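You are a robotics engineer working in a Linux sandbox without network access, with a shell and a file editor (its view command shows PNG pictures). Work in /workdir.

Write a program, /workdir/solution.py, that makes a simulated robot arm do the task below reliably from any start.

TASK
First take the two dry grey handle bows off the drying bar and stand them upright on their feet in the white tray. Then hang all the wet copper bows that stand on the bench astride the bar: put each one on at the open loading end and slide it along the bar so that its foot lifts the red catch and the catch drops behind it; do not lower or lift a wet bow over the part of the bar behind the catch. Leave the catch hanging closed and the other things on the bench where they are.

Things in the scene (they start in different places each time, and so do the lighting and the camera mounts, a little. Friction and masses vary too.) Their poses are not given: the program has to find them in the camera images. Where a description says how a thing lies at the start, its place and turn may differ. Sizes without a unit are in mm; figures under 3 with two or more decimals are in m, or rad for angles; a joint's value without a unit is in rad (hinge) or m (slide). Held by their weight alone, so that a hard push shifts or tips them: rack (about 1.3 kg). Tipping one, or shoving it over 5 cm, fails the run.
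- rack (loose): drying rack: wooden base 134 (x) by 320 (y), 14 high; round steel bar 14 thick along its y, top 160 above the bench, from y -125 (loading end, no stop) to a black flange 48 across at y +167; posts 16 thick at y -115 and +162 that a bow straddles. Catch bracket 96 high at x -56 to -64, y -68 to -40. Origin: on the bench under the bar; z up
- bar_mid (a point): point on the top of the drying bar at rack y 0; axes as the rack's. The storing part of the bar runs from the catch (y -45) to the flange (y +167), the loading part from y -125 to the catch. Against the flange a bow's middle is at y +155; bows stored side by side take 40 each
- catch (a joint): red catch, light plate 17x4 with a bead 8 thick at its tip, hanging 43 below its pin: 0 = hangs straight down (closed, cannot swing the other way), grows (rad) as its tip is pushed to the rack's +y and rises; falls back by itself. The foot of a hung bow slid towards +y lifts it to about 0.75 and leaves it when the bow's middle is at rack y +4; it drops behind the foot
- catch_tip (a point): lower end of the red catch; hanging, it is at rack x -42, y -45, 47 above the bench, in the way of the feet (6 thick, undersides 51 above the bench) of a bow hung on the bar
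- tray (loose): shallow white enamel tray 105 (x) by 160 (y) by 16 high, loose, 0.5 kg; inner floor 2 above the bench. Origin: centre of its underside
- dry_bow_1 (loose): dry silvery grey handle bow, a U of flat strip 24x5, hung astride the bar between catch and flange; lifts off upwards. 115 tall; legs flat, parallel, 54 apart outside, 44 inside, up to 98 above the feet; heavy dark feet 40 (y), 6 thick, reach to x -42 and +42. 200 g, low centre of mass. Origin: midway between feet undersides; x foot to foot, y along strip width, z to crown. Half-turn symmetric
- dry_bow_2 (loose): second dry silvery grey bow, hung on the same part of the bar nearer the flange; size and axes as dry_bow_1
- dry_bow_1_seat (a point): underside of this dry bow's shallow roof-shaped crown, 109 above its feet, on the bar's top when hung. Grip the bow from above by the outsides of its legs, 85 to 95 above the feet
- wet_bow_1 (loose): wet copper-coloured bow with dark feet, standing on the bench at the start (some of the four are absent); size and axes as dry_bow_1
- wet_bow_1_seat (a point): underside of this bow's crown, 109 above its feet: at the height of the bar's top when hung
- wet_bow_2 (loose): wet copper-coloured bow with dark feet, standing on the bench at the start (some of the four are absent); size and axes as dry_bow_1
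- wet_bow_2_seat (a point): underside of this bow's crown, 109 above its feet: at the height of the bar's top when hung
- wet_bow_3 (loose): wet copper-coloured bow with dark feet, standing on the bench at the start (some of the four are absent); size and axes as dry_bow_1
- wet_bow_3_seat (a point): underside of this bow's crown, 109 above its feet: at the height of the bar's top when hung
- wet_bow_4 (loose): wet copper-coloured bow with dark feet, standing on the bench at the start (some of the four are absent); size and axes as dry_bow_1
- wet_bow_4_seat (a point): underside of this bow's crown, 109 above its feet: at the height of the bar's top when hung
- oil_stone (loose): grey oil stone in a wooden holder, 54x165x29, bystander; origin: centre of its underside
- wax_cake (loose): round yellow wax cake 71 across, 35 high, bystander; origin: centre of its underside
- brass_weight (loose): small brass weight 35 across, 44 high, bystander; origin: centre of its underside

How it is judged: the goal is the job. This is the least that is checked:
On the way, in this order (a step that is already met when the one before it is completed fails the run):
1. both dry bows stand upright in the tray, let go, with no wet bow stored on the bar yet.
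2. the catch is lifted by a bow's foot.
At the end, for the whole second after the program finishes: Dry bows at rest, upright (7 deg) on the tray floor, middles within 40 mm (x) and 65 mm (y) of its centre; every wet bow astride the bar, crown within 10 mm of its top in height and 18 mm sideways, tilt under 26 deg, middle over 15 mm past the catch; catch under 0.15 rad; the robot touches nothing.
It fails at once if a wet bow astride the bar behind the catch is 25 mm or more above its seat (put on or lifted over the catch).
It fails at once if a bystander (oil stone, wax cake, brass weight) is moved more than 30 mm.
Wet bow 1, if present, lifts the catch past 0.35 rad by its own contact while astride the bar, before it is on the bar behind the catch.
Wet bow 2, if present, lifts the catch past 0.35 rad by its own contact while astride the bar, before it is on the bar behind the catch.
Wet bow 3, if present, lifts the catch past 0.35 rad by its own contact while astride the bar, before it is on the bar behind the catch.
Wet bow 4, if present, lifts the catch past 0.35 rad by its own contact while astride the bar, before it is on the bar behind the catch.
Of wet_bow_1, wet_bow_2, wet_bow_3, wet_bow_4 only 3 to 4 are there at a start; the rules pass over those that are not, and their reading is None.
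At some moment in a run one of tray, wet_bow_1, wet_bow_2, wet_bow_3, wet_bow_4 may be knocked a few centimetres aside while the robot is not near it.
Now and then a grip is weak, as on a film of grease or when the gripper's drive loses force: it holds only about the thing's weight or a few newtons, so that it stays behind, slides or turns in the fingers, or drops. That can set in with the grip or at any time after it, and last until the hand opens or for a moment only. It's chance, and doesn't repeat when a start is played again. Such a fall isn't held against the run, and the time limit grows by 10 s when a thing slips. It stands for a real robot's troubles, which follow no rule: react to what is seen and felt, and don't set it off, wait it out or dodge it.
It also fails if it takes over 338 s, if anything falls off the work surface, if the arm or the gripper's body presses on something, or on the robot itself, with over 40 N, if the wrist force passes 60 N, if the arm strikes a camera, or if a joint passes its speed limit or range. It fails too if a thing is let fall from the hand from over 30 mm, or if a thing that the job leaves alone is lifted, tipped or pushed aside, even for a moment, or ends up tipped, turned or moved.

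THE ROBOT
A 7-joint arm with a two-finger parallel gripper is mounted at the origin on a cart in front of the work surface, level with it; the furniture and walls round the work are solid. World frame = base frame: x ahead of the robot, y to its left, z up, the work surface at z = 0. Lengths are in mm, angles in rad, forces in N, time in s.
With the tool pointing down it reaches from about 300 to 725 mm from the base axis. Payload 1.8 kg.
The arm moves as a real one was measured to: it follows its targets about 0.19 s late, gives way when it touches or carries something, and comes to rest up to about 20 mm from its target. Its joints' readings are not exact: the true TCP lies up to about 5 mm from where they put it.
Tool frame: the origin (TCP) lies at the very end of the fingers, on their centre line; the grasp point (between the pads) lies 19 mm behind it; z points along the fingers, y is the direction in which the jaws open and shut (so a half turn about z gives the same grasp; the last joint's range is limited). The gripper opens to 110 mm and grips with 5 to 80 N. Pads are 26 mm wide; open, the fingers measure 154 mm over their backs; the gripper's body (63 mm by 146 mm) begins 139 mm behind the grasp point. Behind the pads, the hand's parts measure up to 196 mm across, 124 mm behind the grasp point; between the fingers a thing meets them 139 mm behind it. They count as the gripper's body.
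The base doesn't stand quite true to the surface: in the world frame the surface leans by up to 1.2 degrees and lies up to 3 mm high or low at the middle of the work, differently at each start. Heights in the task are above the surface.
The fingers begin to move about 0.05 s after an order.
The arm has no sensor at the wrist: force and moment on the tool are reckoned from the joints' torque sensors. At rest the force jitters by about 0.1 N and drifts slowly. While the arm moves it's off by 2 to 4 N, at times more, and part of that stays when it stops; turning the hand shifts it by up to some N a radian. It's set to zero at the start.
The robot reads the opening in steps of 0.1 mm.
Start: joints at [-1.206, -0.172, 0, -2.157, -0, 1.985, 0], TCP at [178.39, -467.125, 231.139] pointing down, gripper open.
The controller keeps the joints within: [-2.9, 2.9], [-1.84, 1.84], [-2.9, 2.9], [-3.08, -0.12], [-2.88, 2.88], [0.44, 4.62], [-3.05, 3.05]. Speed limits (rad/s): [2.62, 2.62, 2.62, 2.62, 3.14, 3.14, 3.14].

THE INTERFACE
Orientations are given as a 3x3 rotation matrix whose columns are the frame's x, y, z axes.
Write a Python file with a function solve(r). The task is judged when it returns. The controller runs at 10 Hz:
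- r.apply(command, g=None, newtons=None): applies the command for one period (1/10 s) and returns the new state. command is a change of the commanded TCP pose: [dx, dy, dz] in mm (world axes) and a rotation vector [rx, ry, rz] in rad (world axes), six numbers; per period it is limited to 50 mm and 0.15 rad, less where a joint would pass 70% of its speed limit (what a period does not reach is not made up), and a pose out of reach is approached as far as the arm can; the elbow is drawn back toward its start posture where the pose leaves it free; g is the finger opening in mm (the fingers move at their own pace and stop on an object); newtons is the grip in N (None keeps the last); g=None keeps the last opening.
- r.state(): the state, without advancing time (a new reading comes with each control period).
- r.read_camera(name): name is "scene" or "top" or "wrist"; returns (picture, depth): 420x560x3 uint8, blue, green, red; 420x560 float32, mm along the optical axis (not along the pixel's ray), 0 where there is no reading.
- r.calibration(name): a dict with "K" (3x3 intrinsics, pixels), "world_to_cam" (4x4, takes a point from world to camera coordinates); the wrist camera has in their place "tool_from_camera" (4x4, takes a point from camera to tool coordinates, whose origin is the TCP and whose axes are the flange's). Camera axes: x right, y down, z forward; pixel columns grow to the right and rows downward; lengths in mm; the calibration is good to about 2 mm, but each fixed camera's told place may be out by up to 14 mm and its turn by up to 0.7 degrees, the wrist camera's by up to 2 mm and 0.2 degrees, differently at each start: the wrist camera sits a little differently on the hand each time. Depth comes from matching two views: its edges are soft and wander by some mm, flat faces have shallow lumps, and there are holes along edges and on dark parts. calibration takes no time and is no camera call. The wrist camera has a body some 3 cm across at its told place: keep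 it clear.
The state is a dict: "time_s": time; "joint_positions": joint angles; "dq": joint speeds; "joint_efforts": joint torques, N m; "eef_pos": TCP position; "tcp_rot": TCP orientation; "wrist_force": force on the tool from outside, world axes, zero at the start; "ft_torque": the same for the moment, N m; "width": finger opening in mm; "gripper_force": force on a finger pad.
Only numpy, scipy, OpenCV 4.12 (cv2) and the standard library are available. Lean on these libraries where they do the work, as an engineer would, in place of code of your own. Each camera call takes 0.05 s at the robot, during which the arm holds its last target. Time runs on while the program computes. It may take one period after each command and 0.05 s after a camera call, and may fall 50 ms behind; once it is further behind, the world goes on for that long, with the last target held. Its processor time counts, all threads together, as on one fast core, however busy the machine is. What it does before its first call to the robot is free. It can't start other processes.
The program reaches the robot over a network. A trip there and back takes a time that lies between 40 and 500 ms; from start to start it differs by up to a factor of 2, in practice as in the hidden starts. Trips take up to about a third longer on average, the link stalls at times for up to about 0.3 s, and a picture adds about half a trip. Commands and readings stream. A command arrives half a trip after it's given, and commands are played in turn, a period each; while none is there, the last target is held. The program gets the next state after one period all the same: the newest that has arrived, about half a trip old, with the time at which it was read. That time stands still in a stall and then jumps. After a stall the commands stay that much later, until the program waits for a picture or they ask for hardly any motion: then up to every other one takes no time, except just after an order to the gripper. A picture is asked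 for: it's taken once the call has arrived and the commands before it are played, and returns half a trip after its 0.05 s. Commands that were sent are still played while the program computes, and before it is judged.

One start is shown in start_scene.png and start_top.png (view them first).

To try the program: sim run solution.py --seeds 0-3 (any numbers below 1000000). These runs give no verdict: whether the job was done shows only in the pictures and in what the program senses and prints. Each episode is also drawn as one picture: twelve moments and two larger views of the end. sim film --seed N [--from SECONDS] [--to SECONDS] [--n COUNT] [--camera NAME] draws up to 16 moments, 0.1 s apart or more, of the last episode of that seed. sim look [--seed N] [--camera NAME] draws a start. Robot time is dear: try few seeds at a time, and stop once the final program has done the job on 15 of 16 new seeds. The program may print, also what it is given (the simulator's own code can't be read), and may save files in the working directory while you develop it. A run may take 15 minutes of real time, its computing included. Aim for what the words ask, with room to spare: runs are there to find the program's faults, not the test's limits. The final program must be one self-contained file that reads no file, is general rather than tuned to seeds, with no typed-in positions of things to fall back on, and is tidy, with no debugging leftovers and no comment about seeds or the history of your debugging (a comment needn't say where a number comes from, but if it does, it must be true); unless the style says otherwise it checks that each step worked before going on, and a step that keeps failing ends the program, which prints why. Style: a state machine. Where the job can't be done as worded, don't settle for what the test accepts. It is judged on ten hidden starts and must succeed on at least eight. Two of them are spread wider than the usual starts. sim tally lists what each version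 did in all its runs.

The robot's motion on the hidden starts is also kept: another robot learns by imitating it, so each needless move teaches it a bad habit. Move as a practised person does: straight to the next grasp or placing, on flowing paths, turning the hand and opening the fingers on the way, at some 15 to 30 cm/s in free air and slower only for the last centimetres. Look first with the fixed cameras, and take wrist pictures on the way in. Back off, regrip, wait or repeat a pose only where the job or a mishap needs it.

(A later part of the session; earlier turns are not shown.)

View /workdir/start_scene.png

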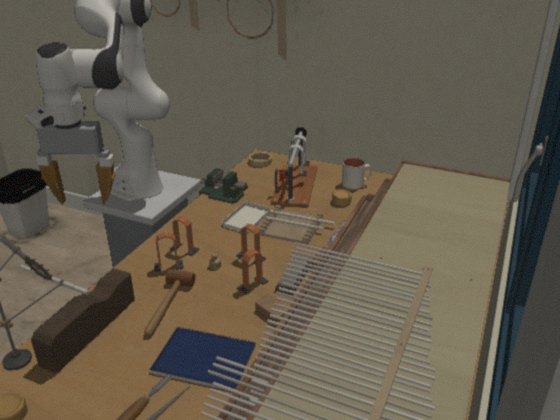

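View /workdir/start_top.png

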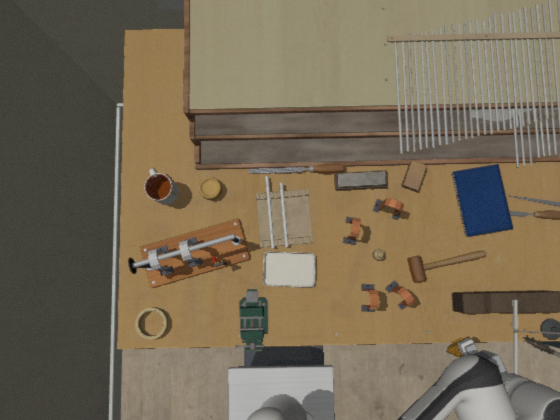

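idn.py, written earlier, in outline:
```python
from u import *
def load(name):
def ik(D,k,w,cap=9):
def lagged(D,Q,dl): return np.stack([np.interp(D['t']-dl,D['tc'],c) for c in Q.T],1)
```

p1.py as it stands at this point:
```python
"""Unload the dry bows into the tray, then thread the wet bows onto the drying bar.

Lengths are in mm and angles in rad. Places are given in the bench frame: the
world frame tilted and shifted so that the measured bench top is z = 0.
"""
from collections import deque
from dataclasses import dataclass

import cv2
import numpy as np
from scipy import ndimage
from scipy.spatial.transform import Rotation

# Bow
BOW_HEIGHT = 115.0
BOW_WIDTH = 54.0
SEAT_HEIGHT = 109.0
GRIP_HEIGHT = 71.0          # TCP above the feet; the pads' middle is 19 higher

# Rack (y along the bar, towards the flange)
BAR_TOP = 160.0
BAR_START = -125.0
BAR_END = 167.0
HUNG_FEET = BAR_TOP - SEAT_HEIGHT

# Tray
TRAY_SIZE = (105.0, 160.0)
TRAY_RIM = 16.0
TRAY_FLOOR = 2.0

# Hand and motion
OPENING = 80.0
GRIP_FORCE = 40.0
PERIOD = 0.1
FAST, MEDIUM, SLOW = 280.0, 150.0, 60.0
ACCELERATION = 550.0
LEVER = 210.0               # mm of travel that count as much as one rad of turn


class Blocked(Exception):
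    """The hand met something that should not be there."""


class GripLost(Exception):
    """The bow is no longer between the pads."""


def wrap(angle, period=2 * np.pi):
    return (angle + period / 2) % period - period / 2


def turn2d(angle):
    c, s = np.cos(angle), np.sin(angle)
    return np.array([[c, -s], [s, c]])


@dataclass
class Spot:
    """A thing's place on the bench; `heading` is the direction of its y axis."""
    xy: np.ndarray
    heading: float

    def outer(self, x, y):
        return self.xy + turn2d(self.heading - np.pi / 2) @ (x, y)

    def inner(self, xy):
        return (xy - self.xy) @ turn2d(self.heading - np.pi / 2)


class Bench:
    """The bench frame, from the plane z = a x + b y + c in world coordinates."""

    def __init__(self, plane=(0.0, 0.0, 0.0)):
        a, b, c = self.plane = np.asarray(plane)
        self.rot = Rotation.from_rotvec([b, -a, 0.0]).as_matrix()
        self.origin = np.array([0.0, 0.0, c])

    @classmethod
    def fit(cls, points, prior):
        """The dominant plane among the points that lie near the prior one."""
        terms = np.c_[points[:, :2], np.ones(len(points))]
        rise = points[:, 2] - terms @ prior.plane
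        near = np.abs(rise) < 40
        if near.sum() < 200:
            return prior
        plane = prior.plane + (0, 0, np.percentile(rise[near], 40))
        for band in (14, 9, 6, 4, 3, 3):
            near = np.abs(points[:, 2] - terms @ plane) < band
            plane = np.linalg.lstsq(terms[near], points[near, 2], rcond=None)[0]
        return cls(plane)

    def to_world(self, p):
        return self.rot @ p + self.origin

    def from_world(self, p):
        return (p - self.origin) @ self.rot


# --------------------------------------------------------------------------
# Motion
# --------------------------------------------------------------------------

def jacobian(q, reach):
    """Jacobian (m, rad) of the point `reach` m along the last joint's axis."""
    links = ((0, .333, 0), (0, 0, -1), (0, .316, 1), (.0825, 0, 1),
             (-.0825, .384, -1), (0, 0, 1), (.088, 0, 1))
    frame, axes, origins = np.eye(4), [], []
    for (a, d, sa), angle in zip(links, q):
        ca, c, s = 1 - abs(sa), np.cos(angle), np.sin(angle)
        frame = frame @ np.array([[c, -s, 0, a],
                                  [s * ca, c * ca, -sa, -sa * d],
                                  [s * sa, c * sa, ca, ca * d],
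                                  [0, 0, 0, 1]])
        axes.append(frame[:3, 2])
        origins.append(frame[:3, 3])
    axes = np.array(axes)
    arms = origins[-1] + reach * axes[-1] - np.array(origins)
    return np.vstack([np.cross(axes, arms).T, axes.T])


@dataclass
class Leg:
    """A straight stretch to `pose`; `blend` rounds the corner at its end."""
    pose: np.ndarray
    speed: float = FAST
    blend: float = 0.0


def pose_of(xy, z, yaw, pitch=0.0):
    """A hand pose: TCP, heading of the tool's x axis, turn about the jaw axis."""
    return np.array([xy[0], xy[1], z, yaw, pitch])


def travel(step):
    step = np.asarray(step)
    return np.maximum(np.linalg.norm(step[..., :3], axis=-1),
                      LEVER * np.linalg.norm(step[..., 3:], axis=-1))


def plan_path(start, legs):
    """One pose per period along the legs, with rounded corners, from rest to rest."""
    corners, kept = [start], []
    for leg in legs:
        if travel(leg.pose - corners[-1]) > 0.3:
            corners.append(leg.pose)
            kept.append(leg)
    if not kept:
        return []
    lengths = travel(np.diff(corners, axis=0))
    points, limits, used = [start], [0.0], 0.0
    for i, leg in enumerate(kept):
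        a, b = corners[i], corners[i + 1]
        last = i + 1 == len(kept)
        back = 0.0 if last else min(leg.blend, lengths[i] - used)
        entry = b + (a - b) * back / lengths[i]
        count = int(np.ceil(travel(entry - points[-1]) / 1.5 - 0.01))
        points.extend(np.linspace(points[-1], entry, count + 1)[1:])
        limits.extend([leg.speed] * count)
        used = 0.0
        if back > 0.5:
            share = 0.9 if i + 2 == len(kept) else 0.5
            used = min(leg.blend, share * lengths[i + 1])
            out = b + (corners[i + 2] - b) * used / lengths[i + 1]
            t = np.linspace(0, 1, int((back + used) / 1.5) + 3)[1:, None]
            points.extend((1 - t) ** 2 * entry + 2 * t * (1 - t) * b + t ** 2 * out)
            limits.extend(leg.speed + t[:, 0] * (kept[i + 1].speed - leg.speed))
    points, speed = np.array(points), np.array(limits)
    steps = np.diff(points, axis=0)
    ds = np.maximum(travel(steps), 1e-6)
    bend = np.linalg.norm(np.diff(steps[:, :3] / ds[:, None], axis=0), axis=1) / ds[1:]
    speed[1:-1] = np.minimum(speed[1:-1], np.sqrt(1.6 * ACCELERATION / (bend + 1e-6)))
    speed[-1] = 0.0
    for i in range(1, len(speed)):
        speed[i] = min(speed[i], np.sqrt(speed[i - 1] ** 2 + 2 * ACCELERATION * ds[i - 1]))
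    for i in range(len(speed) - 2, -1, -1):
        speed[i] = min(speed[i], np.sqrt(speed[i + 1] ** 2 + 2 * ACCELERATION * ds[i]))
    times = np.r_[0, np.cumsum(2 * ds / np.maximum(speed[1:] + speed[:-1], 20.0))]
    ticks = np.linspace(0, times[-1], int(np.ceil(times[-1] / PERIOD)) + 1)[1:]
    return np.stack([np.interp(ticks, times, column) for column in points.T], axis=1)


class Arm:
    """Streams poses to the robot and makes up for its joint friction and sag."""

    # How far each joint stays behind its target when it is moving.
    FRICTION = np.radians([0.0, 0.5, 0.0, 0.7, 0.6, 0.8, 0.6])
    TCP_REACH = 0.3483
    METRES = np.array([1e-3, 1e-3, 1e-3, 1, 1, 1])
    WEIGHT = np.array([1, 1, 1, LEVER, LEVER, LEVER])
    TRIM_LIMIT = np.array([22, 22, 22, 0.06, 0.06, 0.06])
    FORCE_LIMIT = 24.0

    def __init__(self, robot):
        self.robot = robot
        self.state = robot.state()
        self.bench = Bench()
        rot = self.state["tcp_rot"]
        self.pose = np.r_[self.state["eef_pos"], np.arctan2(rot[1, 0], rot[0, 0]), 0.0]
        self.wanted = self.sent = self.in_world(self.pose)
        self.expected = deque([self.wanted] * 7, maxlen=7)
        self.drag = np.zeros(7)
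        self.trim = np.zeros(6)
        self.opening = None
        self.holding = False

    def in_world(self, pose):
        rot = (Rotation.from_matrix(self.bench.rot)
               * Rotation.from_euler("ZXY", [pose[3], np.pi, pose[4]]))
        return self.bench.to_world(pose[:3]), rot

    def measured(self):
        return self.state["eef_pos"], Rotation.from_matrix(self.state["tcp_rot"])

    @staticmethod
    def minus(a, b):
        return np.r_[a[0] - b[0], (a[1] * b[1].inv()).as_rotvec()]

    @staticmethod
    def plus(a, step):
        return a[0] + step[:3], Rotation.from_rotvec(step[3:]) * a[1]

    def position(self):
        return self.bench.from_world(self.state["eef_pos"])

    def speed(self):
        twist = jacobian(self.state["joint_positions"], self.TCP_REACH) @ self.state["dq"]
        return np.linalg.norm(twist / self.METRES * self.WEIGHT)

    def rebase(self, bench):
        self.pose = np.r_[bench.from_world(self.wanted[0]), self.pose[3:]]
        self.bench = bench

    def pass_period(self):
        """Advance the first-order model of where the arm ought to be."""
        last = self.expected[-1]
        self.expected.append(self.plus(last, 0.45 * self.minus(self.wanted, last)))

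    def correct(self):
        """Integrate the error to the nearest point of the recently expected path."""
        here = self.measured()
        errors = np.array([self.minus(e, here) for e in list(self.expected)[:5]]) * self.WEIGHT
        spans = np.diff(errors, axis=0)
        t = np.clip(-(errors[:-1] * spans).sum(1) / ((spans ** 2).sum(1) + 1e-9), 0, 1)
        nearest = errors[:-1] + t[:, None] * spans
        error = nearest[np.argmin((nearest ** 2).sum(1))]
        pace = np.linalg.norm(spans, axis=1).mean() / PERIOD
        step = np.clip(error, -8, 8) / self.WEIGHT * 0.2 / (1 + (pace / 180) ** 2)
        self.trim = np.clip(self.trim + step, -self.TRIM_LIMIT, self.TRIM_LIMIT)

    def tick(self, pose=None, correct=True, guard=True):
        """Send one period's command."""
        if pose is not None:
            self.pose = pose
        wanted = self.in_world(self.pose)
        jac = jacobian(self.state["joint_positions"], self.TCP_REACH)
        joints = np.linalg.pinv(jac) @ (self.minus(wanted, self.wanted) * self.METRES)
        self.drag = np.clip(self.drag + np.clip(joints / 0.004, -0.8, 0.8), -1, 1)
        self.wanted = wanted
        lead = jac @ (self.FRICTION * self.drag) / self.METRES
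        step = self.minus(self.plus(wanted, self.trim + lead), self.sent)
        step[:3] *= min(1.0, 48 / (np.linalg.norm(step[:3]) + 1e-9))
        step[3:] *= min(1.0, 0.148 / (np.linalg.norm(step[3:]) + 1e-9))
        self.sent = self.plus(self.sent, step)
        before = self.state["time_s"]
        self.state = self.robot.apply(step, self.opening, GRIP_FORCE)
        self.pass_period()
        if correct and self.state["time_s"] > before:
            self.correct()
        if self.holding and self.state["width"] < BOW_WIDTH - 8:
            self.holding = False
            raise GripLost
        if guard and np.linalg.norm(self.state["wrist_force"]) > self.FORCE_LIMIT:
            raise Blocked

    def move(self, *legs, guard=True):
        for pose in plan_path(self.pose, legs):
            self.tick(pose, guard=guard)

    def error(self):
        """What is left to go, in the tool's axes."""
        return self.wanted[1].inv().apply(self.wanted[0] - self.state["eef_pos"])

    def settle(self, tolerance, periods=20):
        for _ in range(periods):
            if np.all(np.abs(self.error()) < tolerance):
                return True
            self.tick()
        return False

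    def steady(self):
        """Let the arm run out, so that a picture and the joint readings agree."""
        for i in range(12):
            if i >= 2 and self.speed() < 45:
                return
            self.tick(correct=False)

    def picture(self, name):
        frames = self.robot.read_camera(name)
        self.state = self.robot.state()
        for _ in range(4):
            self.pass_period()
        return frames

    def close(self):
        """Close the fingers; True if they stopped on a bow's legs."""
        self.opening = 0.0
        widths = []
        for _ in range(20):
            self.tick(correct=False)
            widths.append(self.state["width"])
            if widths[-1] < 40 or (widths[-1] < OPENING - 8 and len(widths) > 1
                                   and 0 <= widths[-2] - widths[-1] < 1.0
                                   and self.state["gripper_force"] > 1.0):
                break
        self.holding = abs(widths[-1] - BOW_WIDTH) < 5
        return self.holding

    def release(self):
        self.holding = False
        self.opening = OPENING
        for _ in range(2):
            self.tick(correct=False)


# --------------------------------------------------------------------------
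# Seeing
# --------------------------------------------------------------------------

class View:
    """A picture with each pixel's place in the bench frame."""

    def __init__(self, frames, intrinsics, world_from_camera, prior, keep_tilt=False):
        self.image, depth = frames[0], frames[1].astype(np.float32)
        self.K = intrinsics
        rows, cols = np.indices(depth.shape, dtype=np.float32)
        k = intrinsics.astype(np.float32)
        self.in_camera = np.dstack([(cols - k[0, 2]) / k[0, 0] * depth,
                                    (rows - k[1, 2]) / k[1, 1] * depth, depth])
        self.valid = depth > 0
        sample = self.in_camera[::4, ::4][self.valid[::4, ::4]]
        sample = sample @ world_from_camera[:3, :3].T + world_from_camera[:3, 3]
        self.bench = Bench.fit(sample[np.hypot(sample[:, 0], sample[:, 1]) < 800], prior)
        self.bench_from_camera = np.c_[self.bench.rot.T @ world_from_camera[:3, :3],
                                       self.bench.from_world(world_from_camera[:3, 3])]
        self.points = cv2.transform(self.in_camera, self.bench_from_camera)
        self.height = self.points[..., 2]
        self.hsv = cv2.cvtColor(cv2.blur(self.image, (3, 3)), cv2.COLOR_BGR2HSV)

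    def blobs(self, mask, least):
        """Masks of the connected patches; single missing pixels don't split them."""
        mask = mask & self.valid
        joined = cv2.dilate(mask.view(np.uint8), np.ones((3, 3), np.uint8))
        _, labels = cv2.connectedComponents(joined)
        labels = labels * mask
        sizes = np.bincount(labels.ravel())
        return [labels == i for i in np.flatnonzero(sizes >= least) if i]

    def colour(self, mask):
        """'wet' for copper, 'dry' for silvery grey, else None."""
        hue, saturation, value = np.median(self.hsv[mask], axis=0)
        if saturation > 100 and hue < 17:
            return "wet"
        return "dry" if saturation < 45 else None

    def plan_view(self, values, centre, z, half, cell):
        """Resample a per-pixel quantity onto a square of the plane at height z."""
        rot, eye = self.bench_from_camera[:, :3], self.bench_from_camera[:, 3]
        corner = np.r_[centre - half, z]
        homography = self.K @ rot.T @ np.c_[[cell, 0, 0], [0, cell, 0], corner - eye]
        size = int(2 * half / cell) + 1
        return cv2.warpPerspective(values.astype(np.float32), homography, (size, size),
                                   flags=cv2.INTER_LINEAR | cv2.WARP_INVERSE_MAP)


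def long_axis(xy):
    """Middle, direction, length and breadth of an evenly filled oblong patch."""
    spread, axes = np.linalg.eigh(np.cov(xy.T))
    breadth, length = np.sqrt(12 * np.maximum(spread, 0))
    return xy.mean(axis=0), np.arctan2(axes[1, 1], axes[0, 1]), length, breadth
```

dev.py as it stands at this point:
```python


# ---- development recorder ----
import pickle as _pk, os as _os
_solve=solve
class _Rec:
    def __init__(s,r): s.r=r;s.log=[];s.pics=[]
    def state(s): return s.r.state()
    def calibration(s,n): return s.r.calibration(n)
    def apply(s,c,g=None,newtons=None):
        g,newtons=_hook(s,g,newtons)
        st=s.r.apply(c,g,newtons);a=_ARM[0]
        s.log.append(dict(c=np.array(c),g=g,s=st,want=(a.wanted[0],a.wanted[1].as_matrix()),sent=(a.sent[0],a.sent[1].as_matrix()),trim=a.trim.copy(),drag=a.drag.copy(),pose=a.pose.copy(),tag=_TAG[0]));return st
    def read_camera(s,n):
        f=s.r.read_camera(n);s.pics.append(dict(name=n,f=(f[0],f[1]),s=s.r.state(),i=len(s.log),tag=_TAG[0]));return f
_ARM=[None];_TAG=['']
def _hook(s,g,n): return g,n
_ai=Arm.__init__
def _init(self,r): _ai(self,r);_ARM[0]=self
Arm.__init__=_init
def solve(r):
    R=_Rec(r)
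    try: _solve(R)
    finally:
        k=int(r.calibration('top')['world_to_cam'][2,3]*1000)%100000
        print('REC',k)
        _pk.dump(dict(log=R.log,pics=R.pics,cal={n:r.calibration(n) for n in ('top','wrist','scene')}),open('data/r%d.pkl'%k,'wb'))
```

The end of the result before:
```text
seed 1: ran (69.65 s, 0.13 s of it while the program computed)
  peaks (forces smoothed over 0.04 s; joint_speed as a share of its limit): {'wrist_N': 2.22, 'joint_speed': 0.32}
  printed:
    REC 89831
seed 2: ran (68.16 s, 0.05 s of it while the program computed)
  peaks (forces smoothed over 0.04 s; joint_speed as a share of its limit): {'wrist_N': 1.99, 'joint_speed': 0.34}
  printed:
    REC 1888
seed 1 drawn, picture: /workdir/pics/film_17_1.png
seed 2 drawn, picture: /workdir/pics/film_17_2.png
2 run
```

```bash
cd /workdir; cat > id4.py <<'E'
from idn import *
import sys
Kq=np.array([40,30,50,25,35,25,10.]);Dq=np.array([4,6,5,5,3,2,1.])
ms=[2.93,2.99,2.24,2.6,2.3,1.8,2.0];com=[(0,0,-.05),(0,-.03,0),(.04,.01,-.05),(-.04,.05,0),(0,.03,-.1),(.06,-.01,0),(0,0,.16)]
def mass(q):
    T=np.eye(4);Z=[];O=[];M=np.eye(7)*0.0
    for i,((a,d,al),t) in enumerate(zip(DH,q)):
        ca,sa=(1,0) if al==0 else (0,al);c,s=np.cos(t),np.sin(t)
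        T=T@np.array([[c,-s,0,a/1e3],[s*ca,c*ca,-sa,-sa*d/1e3],[s*sa,c*sa,ca,ca*d/1e3],[0,0,0,1]]);Z.append(T[:3,2]);O.append(T[:3,3])
        J=np.zeros((3,7));J[:,:i+1]=np.cross(Z,T[:3,:3]@com[i]+T[:3,3]-np.array(O)).T;Jw=np.zeros((3,7));Jw[:,:i+1]=np.array(Z).T
        M+=ms[i]*J.T@J+.01*Jw.T@Jw
    return M
dt=.02
def prep(n):
    D=load(n);ts=np.arange(D['t'][0],D['t'][-1]+dt,dt);D['ts']=ts
    q=np.stack([np.interp(ts,D['t'],c) for c in D['M'].T],1)
    D['Js']=np.array([fk(x,107)[2] for x in q]);D['Jt']=np.array([fk(x,348.3)[2] for x in D['M']]);D['Ms']=np.array([mass(x) for x in q])
    D['Q']={k:ik(D,k,np.array([0,1,1,1,1,1,0])) for k in (.06,.1)};D['Q2']=ik(D,.08,np.array([0,1,1,1,1,1,0]));return D
# x: kx kr dx dr | f7 | b7 | Dq7 | arm mass fz k | delays
def sim(D,X,di):
    B=len(X);ts=D['ts'];U=[]
    for x in X:
        u=(x[28]-.08)/.02;a,b,c=D['Q'][.06],D['Q2'],D['Q'][.1];Q=b+u*(c-a)/2+u*u*(c+a-2*b)/2
        U.append(np.stack([np.interp(ts-x[29+di],D['tc'],c) for c in Q.T],1))
    U=np.stack(U,1);q=np.tile(D['M'][0],(B,1));v=q*0;fr=q*0;o=[];f=abs(X[:,4:11]);I=np.eye(7)
    for i in range(len(ts)):
        J=D['Js'][i];A,Bm=J[:3].T@J[:3],J[3:].T@J[3:]
        K=np.diag(Kq)+X[:,0,None,None]*100*A+X[:,1,None,None]*10*Bm
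        Dm=X[:,18:25,None]*Dq[:,None]*I+X[:,2,None,None]*10*A+X[:,3,None,None]*Bm
        M=D['Ms'][i]*X[:,26,None,None]+X[:,25,None,None]*I
        Hi=np.linalg.inv(M/dt+Dm+K*dt*.5)
        rhs=(M@v[...,None])[...,0]/dt+(K@(U[i]-q)[...,None])[...,0]+X[:,11:18]+X[:,27,None]*J[2]
        v=(Hi@(rhs-fr)[...,None])[...,0]
        for it in range(2):
            for j in range(7):
                n=np.clip(fr[:,j]+v[:,j]/Hi[:,j,j],-f[:,j],f[:,j]);v=v-Hi[:,:,j]*(n-fr[:,j])[:,None];fr[:,j]=n
        o.append(q);q=q+v*dt
    o=np.array(o);ii=np.clip((D['t']-ts[0])/dt,0,len(ts)-1.001);a=ii.astype(int);w=(ii-a)[:,None,None]
    return o[a]*(1-w)+o[a+1]*w
def resid(Ds,X):
    R=[]
    for di,D in enumerate(Ds):
        e=sim(D,X,di)-D['M'][:,None];w=1/(1+8*abs(D['V']).max(1))
        c=np.einsum('nij,nbj->nbi',D['Jt'],e)*[1000,1000,1000,200,200,200]
        R.append((np.concatenate([c,e*100],2)*w[:,None,None]).transpose(1,0,2).reshape(len(X),-1))
    return np.hstack(R)
if __name__=='__main__':
    Ds=[prep(n) for n in sys.argv[1:]]
    x=np.r_[4,1.5,3.7,2,[.7,.7,.7,.7,.6,.5,.3],[0]*7,[1]*7,.1,1,-2,.075,[.25]*len(Ds)]
    h=np.r_[.2,.1,.2,.1,[.03]*7,[.03]*7,[.05]*7,.02,.05,.1,.001,[.005]*len(Ds)]
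    for it in range(9):
        R=resid(Ds,np.vstack([x,x+np.diag(h)]));r=R[0];Jm=(R[1:]-r).T;w=1/np.sqrt(1+(r/.5)**2)
        H=Jm.T@(Jm*w[:,None]);g=Jm.T@(w*r);Xs=np.array([x-a*h*np.linalg.solve(H+l*np.eye(len(x)),g) for l in (.3,3,30) for a in (1,1.7)]);Xs[:,25]=abs(Xs[:,25])
        c=np.sqrt(1+(resid(Ds,Xs)/.5)**2).mean(1);x=Xs[np.nanargmin(c)]
        print(np.nanmin(c).round(3),x[:4],x[4:11],x[11:18],x[18:25],x[25:28],round(x[28],4),x[29:],flush=True)
    np.save('x.npy',x)
    D=Ds[0];e=np.einsum('nij,nj->ni',D['Jt'],sim(D,x[None],0)[:,0]-D['M'])*[1000,1000,1000,57,57,57]
    e0=np.einsum('nij,nj->ni',D['Jt'],lagged(D,D['Q2'],x[29]+.14)-D['M'])*[1000,1000,1000,57,57,57]
    plot([[e[:,j].clip(-12,12),e0[:,j].clip(-12,12)] for j in range(6)])
E
OMP_NUM_THREADS=1 python3 id4.py r89831 r1888 e0
```

View /workdir/a.png

```text
1.24 [3.64 1.39 3.9  2.32] [0.9  0.93 0.72 0.8  0.77 0.57 0.35] [-0.12  0.15  0.13 -0.14 -0.08 -0.09  0.01] [1.22 1.24 1.06 1.18 1.07 1.28 1.3 ] [ 0.04  0.93 -3.16] 0.0738 [0.3  0.27 0.27]
1.214 [4.1  1.42 3.91 2.12] [1.03 1.14 0.73 0.89 0.82 0.61 0.36] [-0.16  0.26  0.17 -0.2  -0.11 -0.11  0.02] [1.41 1.22 1.19 1.27 1.16 1.31 1.44] [ 0.07  1.06 -3.31] 0.074 [0.31 0.28 0.27]
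1.211 [4.04 1.44 3.92 2.15] [1.02 1.11 0.73 0.87 0.81 0.6  0.36] [-0.15  0.29  0.16 -0.24 -0.1  -0.12  0.02] [1.4  1.21 1.26 1.25 1.18 1.29 1.44] [ 0.06  1.05 -3.23] 0.0742 [0.31 0.28 0.27]
1.211 [4.   1.44 3.9  2.16] [1.02 1.1  0.73 0.86 0.8  0.6  0.36] [-0.15  0.35  0.15 -0.29 -0.1  -0.13  0.02] [1.43 1.2  1.34 1.25 1.22 1.28 1.45] [ 0.06  1.05 -3.1 ] 0.0743 [0.31 0.28 0.27]
1.21 [3.99 1.43 3.88 2.14] [1.02 1.1  0.72 0.86 0.8  0.6  0.35] [-0.15  0.41  0.15 -0.33 -0.1  -0.14  0.02] [1.45 1.21 1.41 1.25 1.26 1.29 1.46] [ 0.07  1.05 -2.99] 0.0743 [0.31 0.28 0.27]
1.21 [3.97 1.43 3.86 2.14] [1.02 1.1  0.72 0.86 0.8  0.6  0.35] [-0.15  0.46  0.15 -0.38 -0.1  -0.14  0.02] [1.48 1.21 1.45 1.25 1.28 1.29 1.47] [ 0.07  1.04 -2.89] 0.0743 [0.31 0.28 0.27]
1.21 [3.95 1.43 3.84 2.14] [1.01 1.1  0.72 0.86 0.8  0.6  0.35] [-0.15  0.5   0.15 -0.41 -0.1  -0.15  0.02] [1.5  1.22 1.49 1.25 1.3  1.3  1.48] [ 0.07  1.04 -2.79] 0.0744 [0.31 0.28 0.27]
1.209 [3.94 1.43 3.84 2.14] [1.01 1.1  0.71 0.86 0.8  0.6  0.35] [-0.15  0.55  0.15 -0.45 -0.1  -0.16  0.02] [1.51 1.22 1.52 1.26 1.31 1.3  1.49] [ 0.07  1.04 -2.71] 0.0744 [0.31 0.28 0.27]
1.209 [3.94 1.43 3.83 2.15] [1.01 1.1  0.71 0.86 0.8  0.6  0.35] [-0.15  0.59  0.15 -0.48 -0.1  -0.16  0.02] [1.52 1.22 1.54 1.26 1.33 1.3  1.5 ] [ 0.07  1.04 -2.64] 0.0744 [0.31 0.28 0.27]
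```

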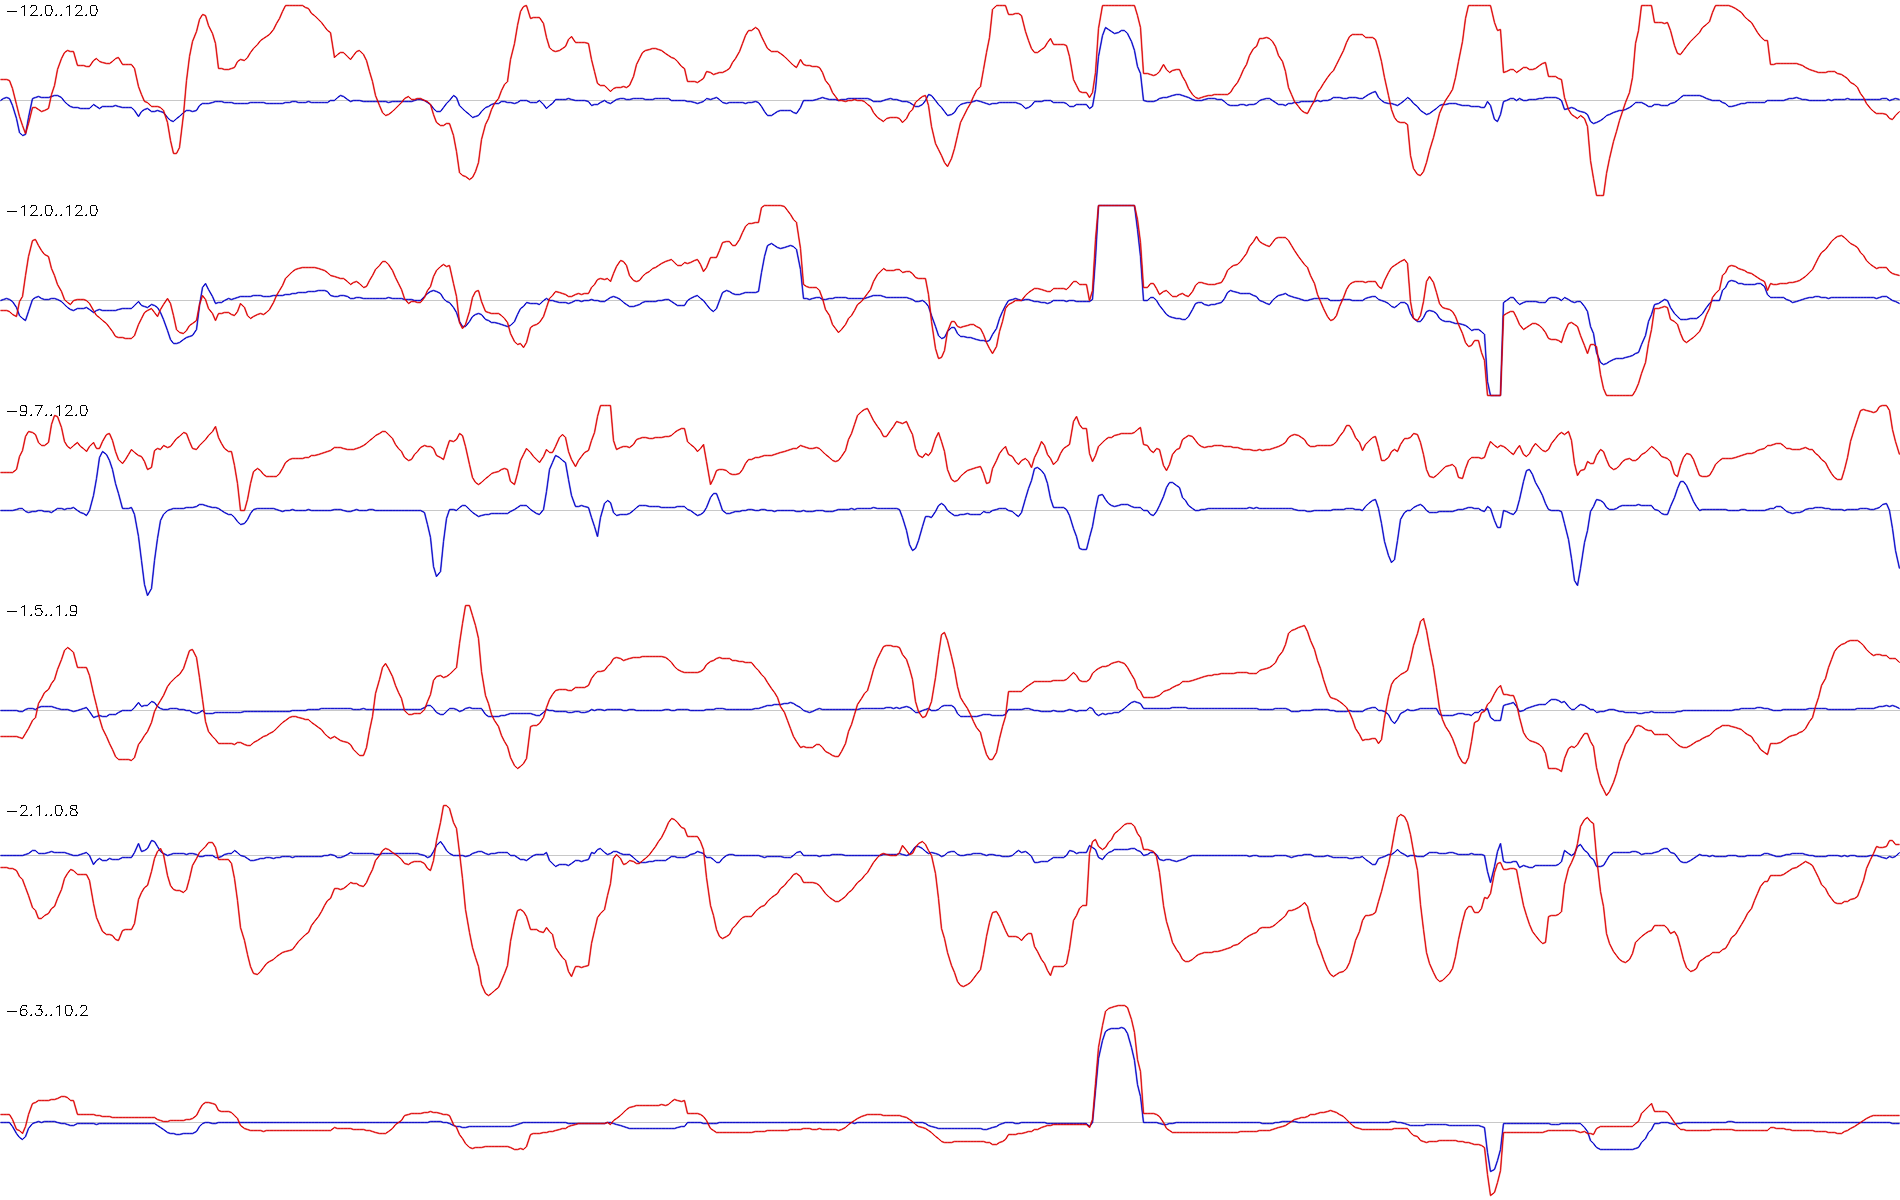

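```bash
cd /workdir; python3 - <<'E'
s=open('p1.py').read()
a=s.index('def jacobian');b=s.index('@dataclass\nclass Leg')
s=s[:a]+'''def minus(a, b):
    """The step (mm, rotation vector) from pose b to pose a; a pose is (point, matrix)."""
    return np.r_[a[0] - b[0], Rotation.from_matrix(a[1] @ b[1].T).as_rotvec()]


def plus(a, step):
    return a[0] + step[:3], Rotation.from_rotvec(step[3:]).as_matrix() @ a[1]


def kinematics(q):
    """TCP pose, and the Jacobians (m, rad) of the TCP and of the flange."""
    links = ((0, 333, 0), (0, 0, -1), (0, 316, 1), (82.5, 0, 1),
             (-82.5, 384, -1), (0, 0, 1), (88, 0, 1))
    frame, axes, origins = np.eye(4), [], []
    for (a, d, sa), angle in zip(links, q):
        ca, c, s = 1 - abs(sa), np.cos(angle), np.sin(angle)
        frame = frame @ np.array([[c, -s, 0, a],
                                  [s * ca, c * ca, -sa, -sa * d],
                                  [s * sa, c * sa, ca, ca * d],
                                  [0, 0, 0, 1]])
        axes.append(frame[:3, 2])
        origins.append(frame[:3, 3])
    axes, origins = np.array(axes), np.array(origins)
    tcp, flange = origins[-1] + 348.3 * axes[-1], origins[-1] + 107.0 * axes[-1]
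    jacobians = [np.vstack([np.cross(axes, p - origins).T / 1000, axes.T]) for p in (tcp, flange)]
    return (tcp, frame[:3, :3]), *jacobians


class Compliance:
    """Inverse model of the soft arm: the target that makes it follow a wanted pose.

    The arm is drawn to its target by joint and flange springs, against damping,
    dry friction and some weight. The figures are fitted to logged free motion.
    """
    REST = np.array([-1.206, -0.172, 0, -2.157, 0, 1.985, 0])
    ELBOW_PULL = 0.0744 * np.array([0, 1, 1, 1, 1, 1, 0])
    JOINT_SPRING = np.diag([40.0, 30, 50, 25, 35, 25, 10])
    JOINT_DAMPING = np.diag([5.6, 7.3, 6.5, 6.3, 3.6, 2.6, 1.4])
    FLANGE_SPRING = np.diag([400.0] * 3 + [14.4] * 3)
    FLANGE_DAMPING = np.diag([39.0] * 3 + [2.15] * 3)
    FRICTION = 0.95 * np.array([1.02, 1.11, 0.73, 0.87, 0.81, 0.60, 0.36])
    BIAS = np.array([-0.15, 0.29, 0.16, -0.24, -0.10, -0.12, 0.02])
    SAG = 3.2
    REVERSAL = 0.0015       # joint travel over which the friction builds up
    METRES = np.array([1e-3, 1e-3, 1e-3, 1, 1, 1])

    def __init__(self, joints):
        self.joints = np.array(joints)
        self.target = self.REST.copy()
        self.drag = np.zeros(7)

    def lead(self, wanted, load):
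        """The target pose for the next period; `load` is the carried weight in N."""
        pose, jac, flange = kinematics(self.joints)
        inverse = np.linalg.pinv(jac)
        step = inverse @ (minus(wanted, pose) * self.METRES)
        step += inverse @ (minus(wanted, kinematics(self.joints + step)[0]) * self.METRES)
        free = np.linalg.svd(jac)[2][-1]
        elbow = free @ (self.target + self.ELBOW_PULL * (self.REST - self.target))

        # Of the joint motions that give this step, find the one that the elbow's pull causes.
        spring = self.JOINT_SPRING + flange.T @ self.FLANGE_SPRING @ flange
        damping = self.JOINT_DAMPING + flange.T @ self.FLANGE_DAMPING @ flange
        weight = self.SAG * flange[2] + load * jac[2] - self.BIAS
        steps = step + np.linspace(-0.06, 0.06, 601)[:, None] * free
        drags = np.clip(self.drag + steps / self.REVERSAL, -1, 1)
        torques = steps @ damping / PERIOD + drags * self.FRICTION + weight
        targets = self.joints + DELAY * steps + np.linalg.solve(spring, torques.T).T
        best = np.argmin(np.abs(targets @ free - elbow))
        self.joints = self.joints + steps[best]
        self.drag, self.target = drags[best], targets[best]
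        return kinematics(self.target)[0]


'''+s[b:]
a=s.index('class Arm:');b=s.index('    def move(self')
s=s[:a]+'''DELAY=1.0
class Arm:
    """Streams smooth paths to the robot and watches the grip and the wrist force."""

    WEIGHT = np.array([1, 1, 1, LEVER, LEVER, LEVER])
    TRIM_LIMIT = np.array([10, 10, 10, 0.03, 0.03, 0.03])
    FORCE_LIMIT = 24.0
    SMOOTH=0.6
    GAIN=0.12

    def __init__(self, robot):
        self.robot = robot
        self.state = robot.state()
        self.bench = Bench()
        rot = self.state["tcp_rot"]
        self.pose = np.r_[self.state["eef_pos"], np.arctan2(rot[1, 0], rot[0, 0]), 0.0]
        self.model = Compliance(self.state["joint_positions"])
        self.sent = kinematics(Compliance.REST)[0]
        self.trail = deque([self.measured()] * 8, maxlen=8)
        self.trim = np.zeros(6)
        self.opening = None
        self.holding = False

    def wanted(self):
        rot = Rotation.from_euler("ZXY", [self.pose[3], np.pi, self.pose[4]]).as_matrix()
        return self.bench.to_world(self.pose[:3]), self.bench.rot @ rot

    def measured(self):
        return self.state["eef_pos"], self.state["tcp_rot"]

    def position(self):
        return self.bench.from_world(self.state["eef_pos"])

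    def speed(self):
        twist = kinematics(self.state["joint_positions"])[1] @ self.state["dq"]
        return np.linalg.norm(twist / Compliance.METRES * self.WEIGHT)

    def rebase(self, bench):
        self.pose = np.r_[bench.from_world(self.wanted()[0]), self.pose[3:]]
        self.bench = bench

    def correct(self):
        """Integrate the error to the nearest point of the path of a round trip ago."""
        here = self.measured()
        errors = np.array([minus(p, here) for p in list(self.trail)[:-1]]) * self.WEIGHT
        spans = np.diff(errors, axis=0)
        t = np.clip(-(errors[:-1] * spans).sum(1) / ((spans ** 2).sum(1) + 1e-9), 0, 1)
        nearest = errors[:-1] + t[:, None] * spans
        error = np.clip(nearest[np.argmin((nearest ** 2).sum(1))], -5, 5)
        error -= np.clip(error, -0.5, 0.5)
        pace = np.linalg.norm(spans, axis=1).max() / PERIOD
        step = error / self.WEIGHT * self.GAIN / (1 + (pace / 150) ** 4)
        self.trim = np.clip(0.99 * self.trim + step, -self.TRIM_LIMIT, self.TRIM_LIMIT)

    def tick(self, pose=None, correct=True, guard=True):
        """Send one period's command."""
        if pose is not None:
            self.pose = pose
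        last = self.trail[-1]
        self.trail.append(plus(last, self.SMOOTH * minus(self.wanted(), last)))
        target = self.model.lead(plus(self.trail[-1], self.trim), 2.0 * self.holding)
        step = minus(target, self.sent)
        step[:3] *= min(1.0, 49 / (np.linalg.norm(step[:3]) + 1e-9))
        step[3:] *= min(1.0, 0.149 / (np.linalg.norm(step[3:]) + 1e-9))
        self.sent = plus(self.sent, step)
        before = self.state["time_s"]
        self.state = self.robot.apply(step, self.opening, GRIP_FORCE)
        if correct and self.state["time_s"] > before:
            self.correct()
        if self.holding and self.state["width"] < BOW_WIDTH - 10:
            self.holding = False
            raise GripLost
        if guard and np.linalg.norm(self.state["wrist_force"]) > self.FORCE_LIMIT:
            raise Blocked

'''+s[b:]
s=s.replace('''        return self.wanted[1].inv().apply(self.wanted[0] - self.state["eef_pos"])''','''        point, rot = self.wanted()
        return (point - self.state["eef_pos"]) @ rot''')
s=s.replace('''        for _ in range(4):
            self.pass_period()
''','''        self.trail.extend([self.trail[-1]] * 4)
''')
open('p1.py','w').write(s)
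E
sed -i 's/want=(a.wanted\[0\],a.wanted\[1\].as_matrix()),sent=(a.sent\[0\],a.sent\[1\].as_matrix())/want=a.wanted(),sent=a.sent/; s/drag=a.drag.copy()/drag=a.model.drag.copy()/' dev.py
cat > plant.py <<'E'
from id4 import *
import p1
from p1 import *
from multiprocessing import Pool
x0=np.load('x.npy')
class Plant:
    def __init__(s,seed,var):
        s.g=np.random.default_rng(seed);s.x=x0.copy();s.x[4:11]*=1+var*s.g.uniform(-1,1,7);s.x[27]+=var*5*s.g.uniform(-1,1)
        s.q=q0.copy();s.v=np.zeros(7);s.fr=np.zeros(7);s.qt=q0.copy();s.p,s.R,_=fk(q0,348.3);s.hist=[];s.queue=[];s.lag=int(s.g.integers(2,4));s.t=0;s.rec=[]
        for i in range(8):s.period(None)
    def period(s,c):
        a=s.qt.copy();X=s.x
        if c is not None:
            s.p=s.p+c[:3];s.R=Ro.from_rotvec(c[3:]).as_matrix()@s.R
            for it in range(2):
                pp,R,J=fk(s.qt,348.3);e=np.r_[(s.p-pp)/1000,Ro.from_matrix(s.R@R.T).as_rotvec()];Ji=np.linalg.pinv(J)
                s.qt=s.qt+Ji@e+(X[28]*(np.eye(7)-Ji@J)@(np.array([0,1,1,1,1,1,0])*(q0-s.qt)) if it==0 else 0)
        J=fk(s.q,107)[2];A,B=J[:3].T@J[:3],J[3:].T@J[3:];K=np.diag(Kq)+X[0]*100*A+X[1]*10*B;Dm=np.diag(X[18:25]*Dq)+X[2]*10*A+X[3]*B;M=mass(s.q)*X[26]+X[25]*np.eye(7)
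        Hi=np.linalg.inv(M/dt+Dm+K*dt*.5);f=X[4:11]
        for k in range(5):
            u=a+(s.qt-a)*(k+1)/5
            v=Hi@(M@s.v/dt+K@(u-s.q)+X[11:18]+X[27]*J[2]-s.fr)
            for it in range(3):
                for j in range(7):
                    n=min(max(s.fr[j]+v[j]/Hi[j,j],-f[j]),f[j]);v=v-Hi[:,j]*(n-s.fr[j]);s.fr[j]=n
            s.v=v;s.q=s.q+v*dt
        s.t+=.1;p,R,_=fk(s.q,348.3);s.hist.append(dict(time_s=s.t,joint_positions=s.q,dq=s.v,eef_pos=p,tcp_rot=R,width=52,wrist_force=np.zeros(3),gripper_force=0))
    def state(s):return s.hist[-1-s.lag]
    def apply(s,c,g,n):s.period(c);s.rec.append(c);return s.state()
    def read_camera(s,n):
        for i in range(4):s.period(None)
def run(a):
    seed,var,par=a
    for k,v in par.items():
        o,n=k.split('.');setattr(p1 if o=='m' else getattr(p1,o),n,v)
    r=Plant(seed,var);arm=Arm(r);rng=np.random.default_rng(seed);out=[]
    for k in range(3):
        g=np.array((rng.uniform(350,600),rng.uniform(-400,-150)));ya=rng.uniform(-.8,2)
        arm.move(Leg(pose_of(g,165,ya)));t=r.t;arm.steady();st=r.t-t;pp=r.hist[-1]['eef_pos'];arm.picture('');drift=np.linalg.norm(arm.state['eef_pos']-pp);i=len(r.hist);g+=rng.normal(size=2)*5
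        arm.move(Leg(pose_of(g,130,ya),MEDIUM,25),Leg(pose_of(g,71,ya),MEDIUM));t=r.t;arm.settle((2,2,2.5));ts=r.t-t
        for _ in range(3):arm.tick(correct=False)
        P=np.array([h['eef_pos'] for h in r.hist[i:]]);d=np.linalg.norm(P[P[:,2]<115,:2]-g,axis=1).max();e=np.linalg.norm(P[-1]-[*g,71]);low=71-P[:,2].min()
        rack=Spot(np.array([rng.uniform(480,560),rng.uniform(240,310)]),rng.uniform(1.75,2.1));a=rack.heading;i=len(r.hist)
        arm.move(Leg(pose_of(g,225,ya),FAST,40),Leg(pose_of(rack.outer(0,-165),211,a)));arm.steady();arm.picture('')
        P=np.array([h['eef_pos'] for h in r.hist[i:i+15]]);up=np.linalg.norm(P[P[:,2]<175,:2]-g,axis=1).max();i=len(r.hist)
        rack=Spot(rack.xy+rng.normal(size=2)*2,a)
        arm.move(Leg(pose_of(rack.outer(0,-120),125,a),MEDIUM,35),Leg(pose_of(rack.outer(0,140),125,a),100));arm.settle((2,2,2))
        P=np.array([h['eef_pos']+71*h['tcp_rot'][:,2] for h in r.hist[i:]]);L=rack.inner(P[:,:2]);m=L[:,1]>-70
        out.append([st,drift,d,e,low,ts,up,abs(L[m,0]).max(),abs(P[m,2]-54).max(),L[:,1].max()-140])
        arm.move(Leg(arm.pose+(0,0,80,0,0)))
    c=np.array(r.rec);return np.c_[out,[np.abs(np.diff(c[:,:3],axis=0)).mean()]*3]
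if __name__=='__main__':
    print('steady drift descent final low settle lift slideX slideZ over jerk')
    for par in eval(sys.argv[1]):
      for var in (0,.15):
        with Pool(4) as p:o=np.vstack(p.map(run,[(s,var,par) for s in range(4)]))
        print(par,var,'\n   ',o.mean(0),'\n   ',o.max(0))
E
time OMP_NUM_THREADS=1 python3 plant.py "[{},{'m.DELAY':.5},{'Arm.SMOOTH':.45},{'Compliance.REVERSAL':.0007},{'Compliance.REVERSAL':.003},{'Arm.GAIN':0},{'Arm.GAIN':.2}]"
```

```text
steady drift descent final low settle lift slideX slideZ over jerk
{} 0 
    [0.34 0.7  2.77 4.2  6.08 1.1  1.41 1.25 2.83 4.17 1.38] 
    [0.4  1.3  3.52 4.61 6.96 1.3  2.01 1.65 3.35 4.65 1.44]
{} 0.15 
    [0.33 0.76 3.13 3.23 6.33 1.28 1.58 1.46 2.7  4.06 1.39] 
    [0.4  1.32 4.56 4.09 6.99 2.   2.26 2.39 3.33 4.95 1.47]
{'m.DELAY': 0.5} 0 
    [0.4  0.32 1.64 3.54 3.59 0.31 1.01 0.89 1.54 2.31 1.35] 
    [0.4  0.49 1.97 4.4  4.36 0.4  1.2  1.2  1.91 2.77 1.4 ]
{'m.DELAY': 0.5} 0.15 
    [0.4  0.34 2.06 3.16 3.84 0.78 1.37 1.22 1.64 2.12 1.28] 
    [0.4  0.57 3.04 4.03 4.52 1.2  2.5  1.67 2.5  3.07 1.32]
{'Arm.SMOOTH': 0.45} 0 
    [0.4  0.28 2.13 3.32 3.43 0.51 1.19 1.32 2.07 2.01 1.35] 
    [0.4  0.5  2.55 4.23 4.17 1.3  1.52 1.67 2.27 2.33 1.38]
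{'Arm.SMOOTH': 0.45} 0.15 
    [0.4  0.29 2.49 3.34 3.64 0.83 1.73 1.6  2.14 1.85 1.31] 
    [0.4  0.5  3.66 4.3  4.28 1.3  2.57 2.23 2.87 2.55 1.38]
{'Compliance.REVERSAL': 0.0007} 0 
    [0.33 0.77 2.6  3.71 6.07 0.99 1.37 0.89 2.69 4.21 1.54] 
    [0.4  1.28 3.43 4.35 6.91 1.1  1.73 1.24 3.09 4.49 1.6 ]
{'Compliance.REVERSAL': 0.0007} 0.15 
    [0.33 0.79 2.99 2.86 6.33 1.12 1.42 1.3  2.59 4.11 1.55] 
    [0.4  1.29 4.47 3.71 7.04 2.   2.12 2.1  3.39 5.09 1.61]
{'Compliance.REVERSAL': 0.003} 0 
    [0.34 0.7  2.85 4.32 6.14 1.29 1.48 2.06 2.94 4.26 1.24] 
    [0.4  1.34 3.62 5.31 7.02 1.5  2.57 2.28 3.39 5.55 1.27]
{'Compliance.REVERSAL': 0.003} 0.15 
    [0.34 0.68 3.25 3.67 6.37 1.48 1.84 2.05 2.77 4.17 1.25] 
    [0.4  1.34 4.56 4.28 6.99 2.   3.44 3.13 3.14 5.9  1.29]
{'Arm.GAIN': 0} 0 
    [0.34 0.7  1.88 3.79 6.32 1.83 1.56 1.28 2.07 4.03 1.31] 
    [0.4  1.3  2.53 6.08 7.18 2.   2.1  1.64 3.84 4.44 1.35]
{'Arm.GAIN': 0} 0.15 
    [0.33 0.76 2.28 4.27 6.79 1.71 1.73 1.61 2.51 3.83 1.32] 
    [0.4  1.32 3.52 7.76 7.89 2.   2.85 2.29 5.46 4.67 1.36]
{'Arm.GAIN': 0.2} 0 
    [0.34 0.7  3.73 3.49 6.08 1.28 1.71 1.17 3.23 4.49 1.47] 
    [0.4  1.3  5.4  6.13 6.91 2.   2.09 1.82 3.95 5.11 1.54]
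{'Arm.GAIN': 0.2} 0.15 
    [0.33 0.76 4.05 4.22 6.3  1.08 1.87 1.44 3.4  4.32 1.47] 
    [0.4  1.33 6.01 5.85 7.17 2.   3.13 2.75 3.86 5.79 1.57]

real	0m15.110s
user	0m52.593s
sys	0m0.448s
```

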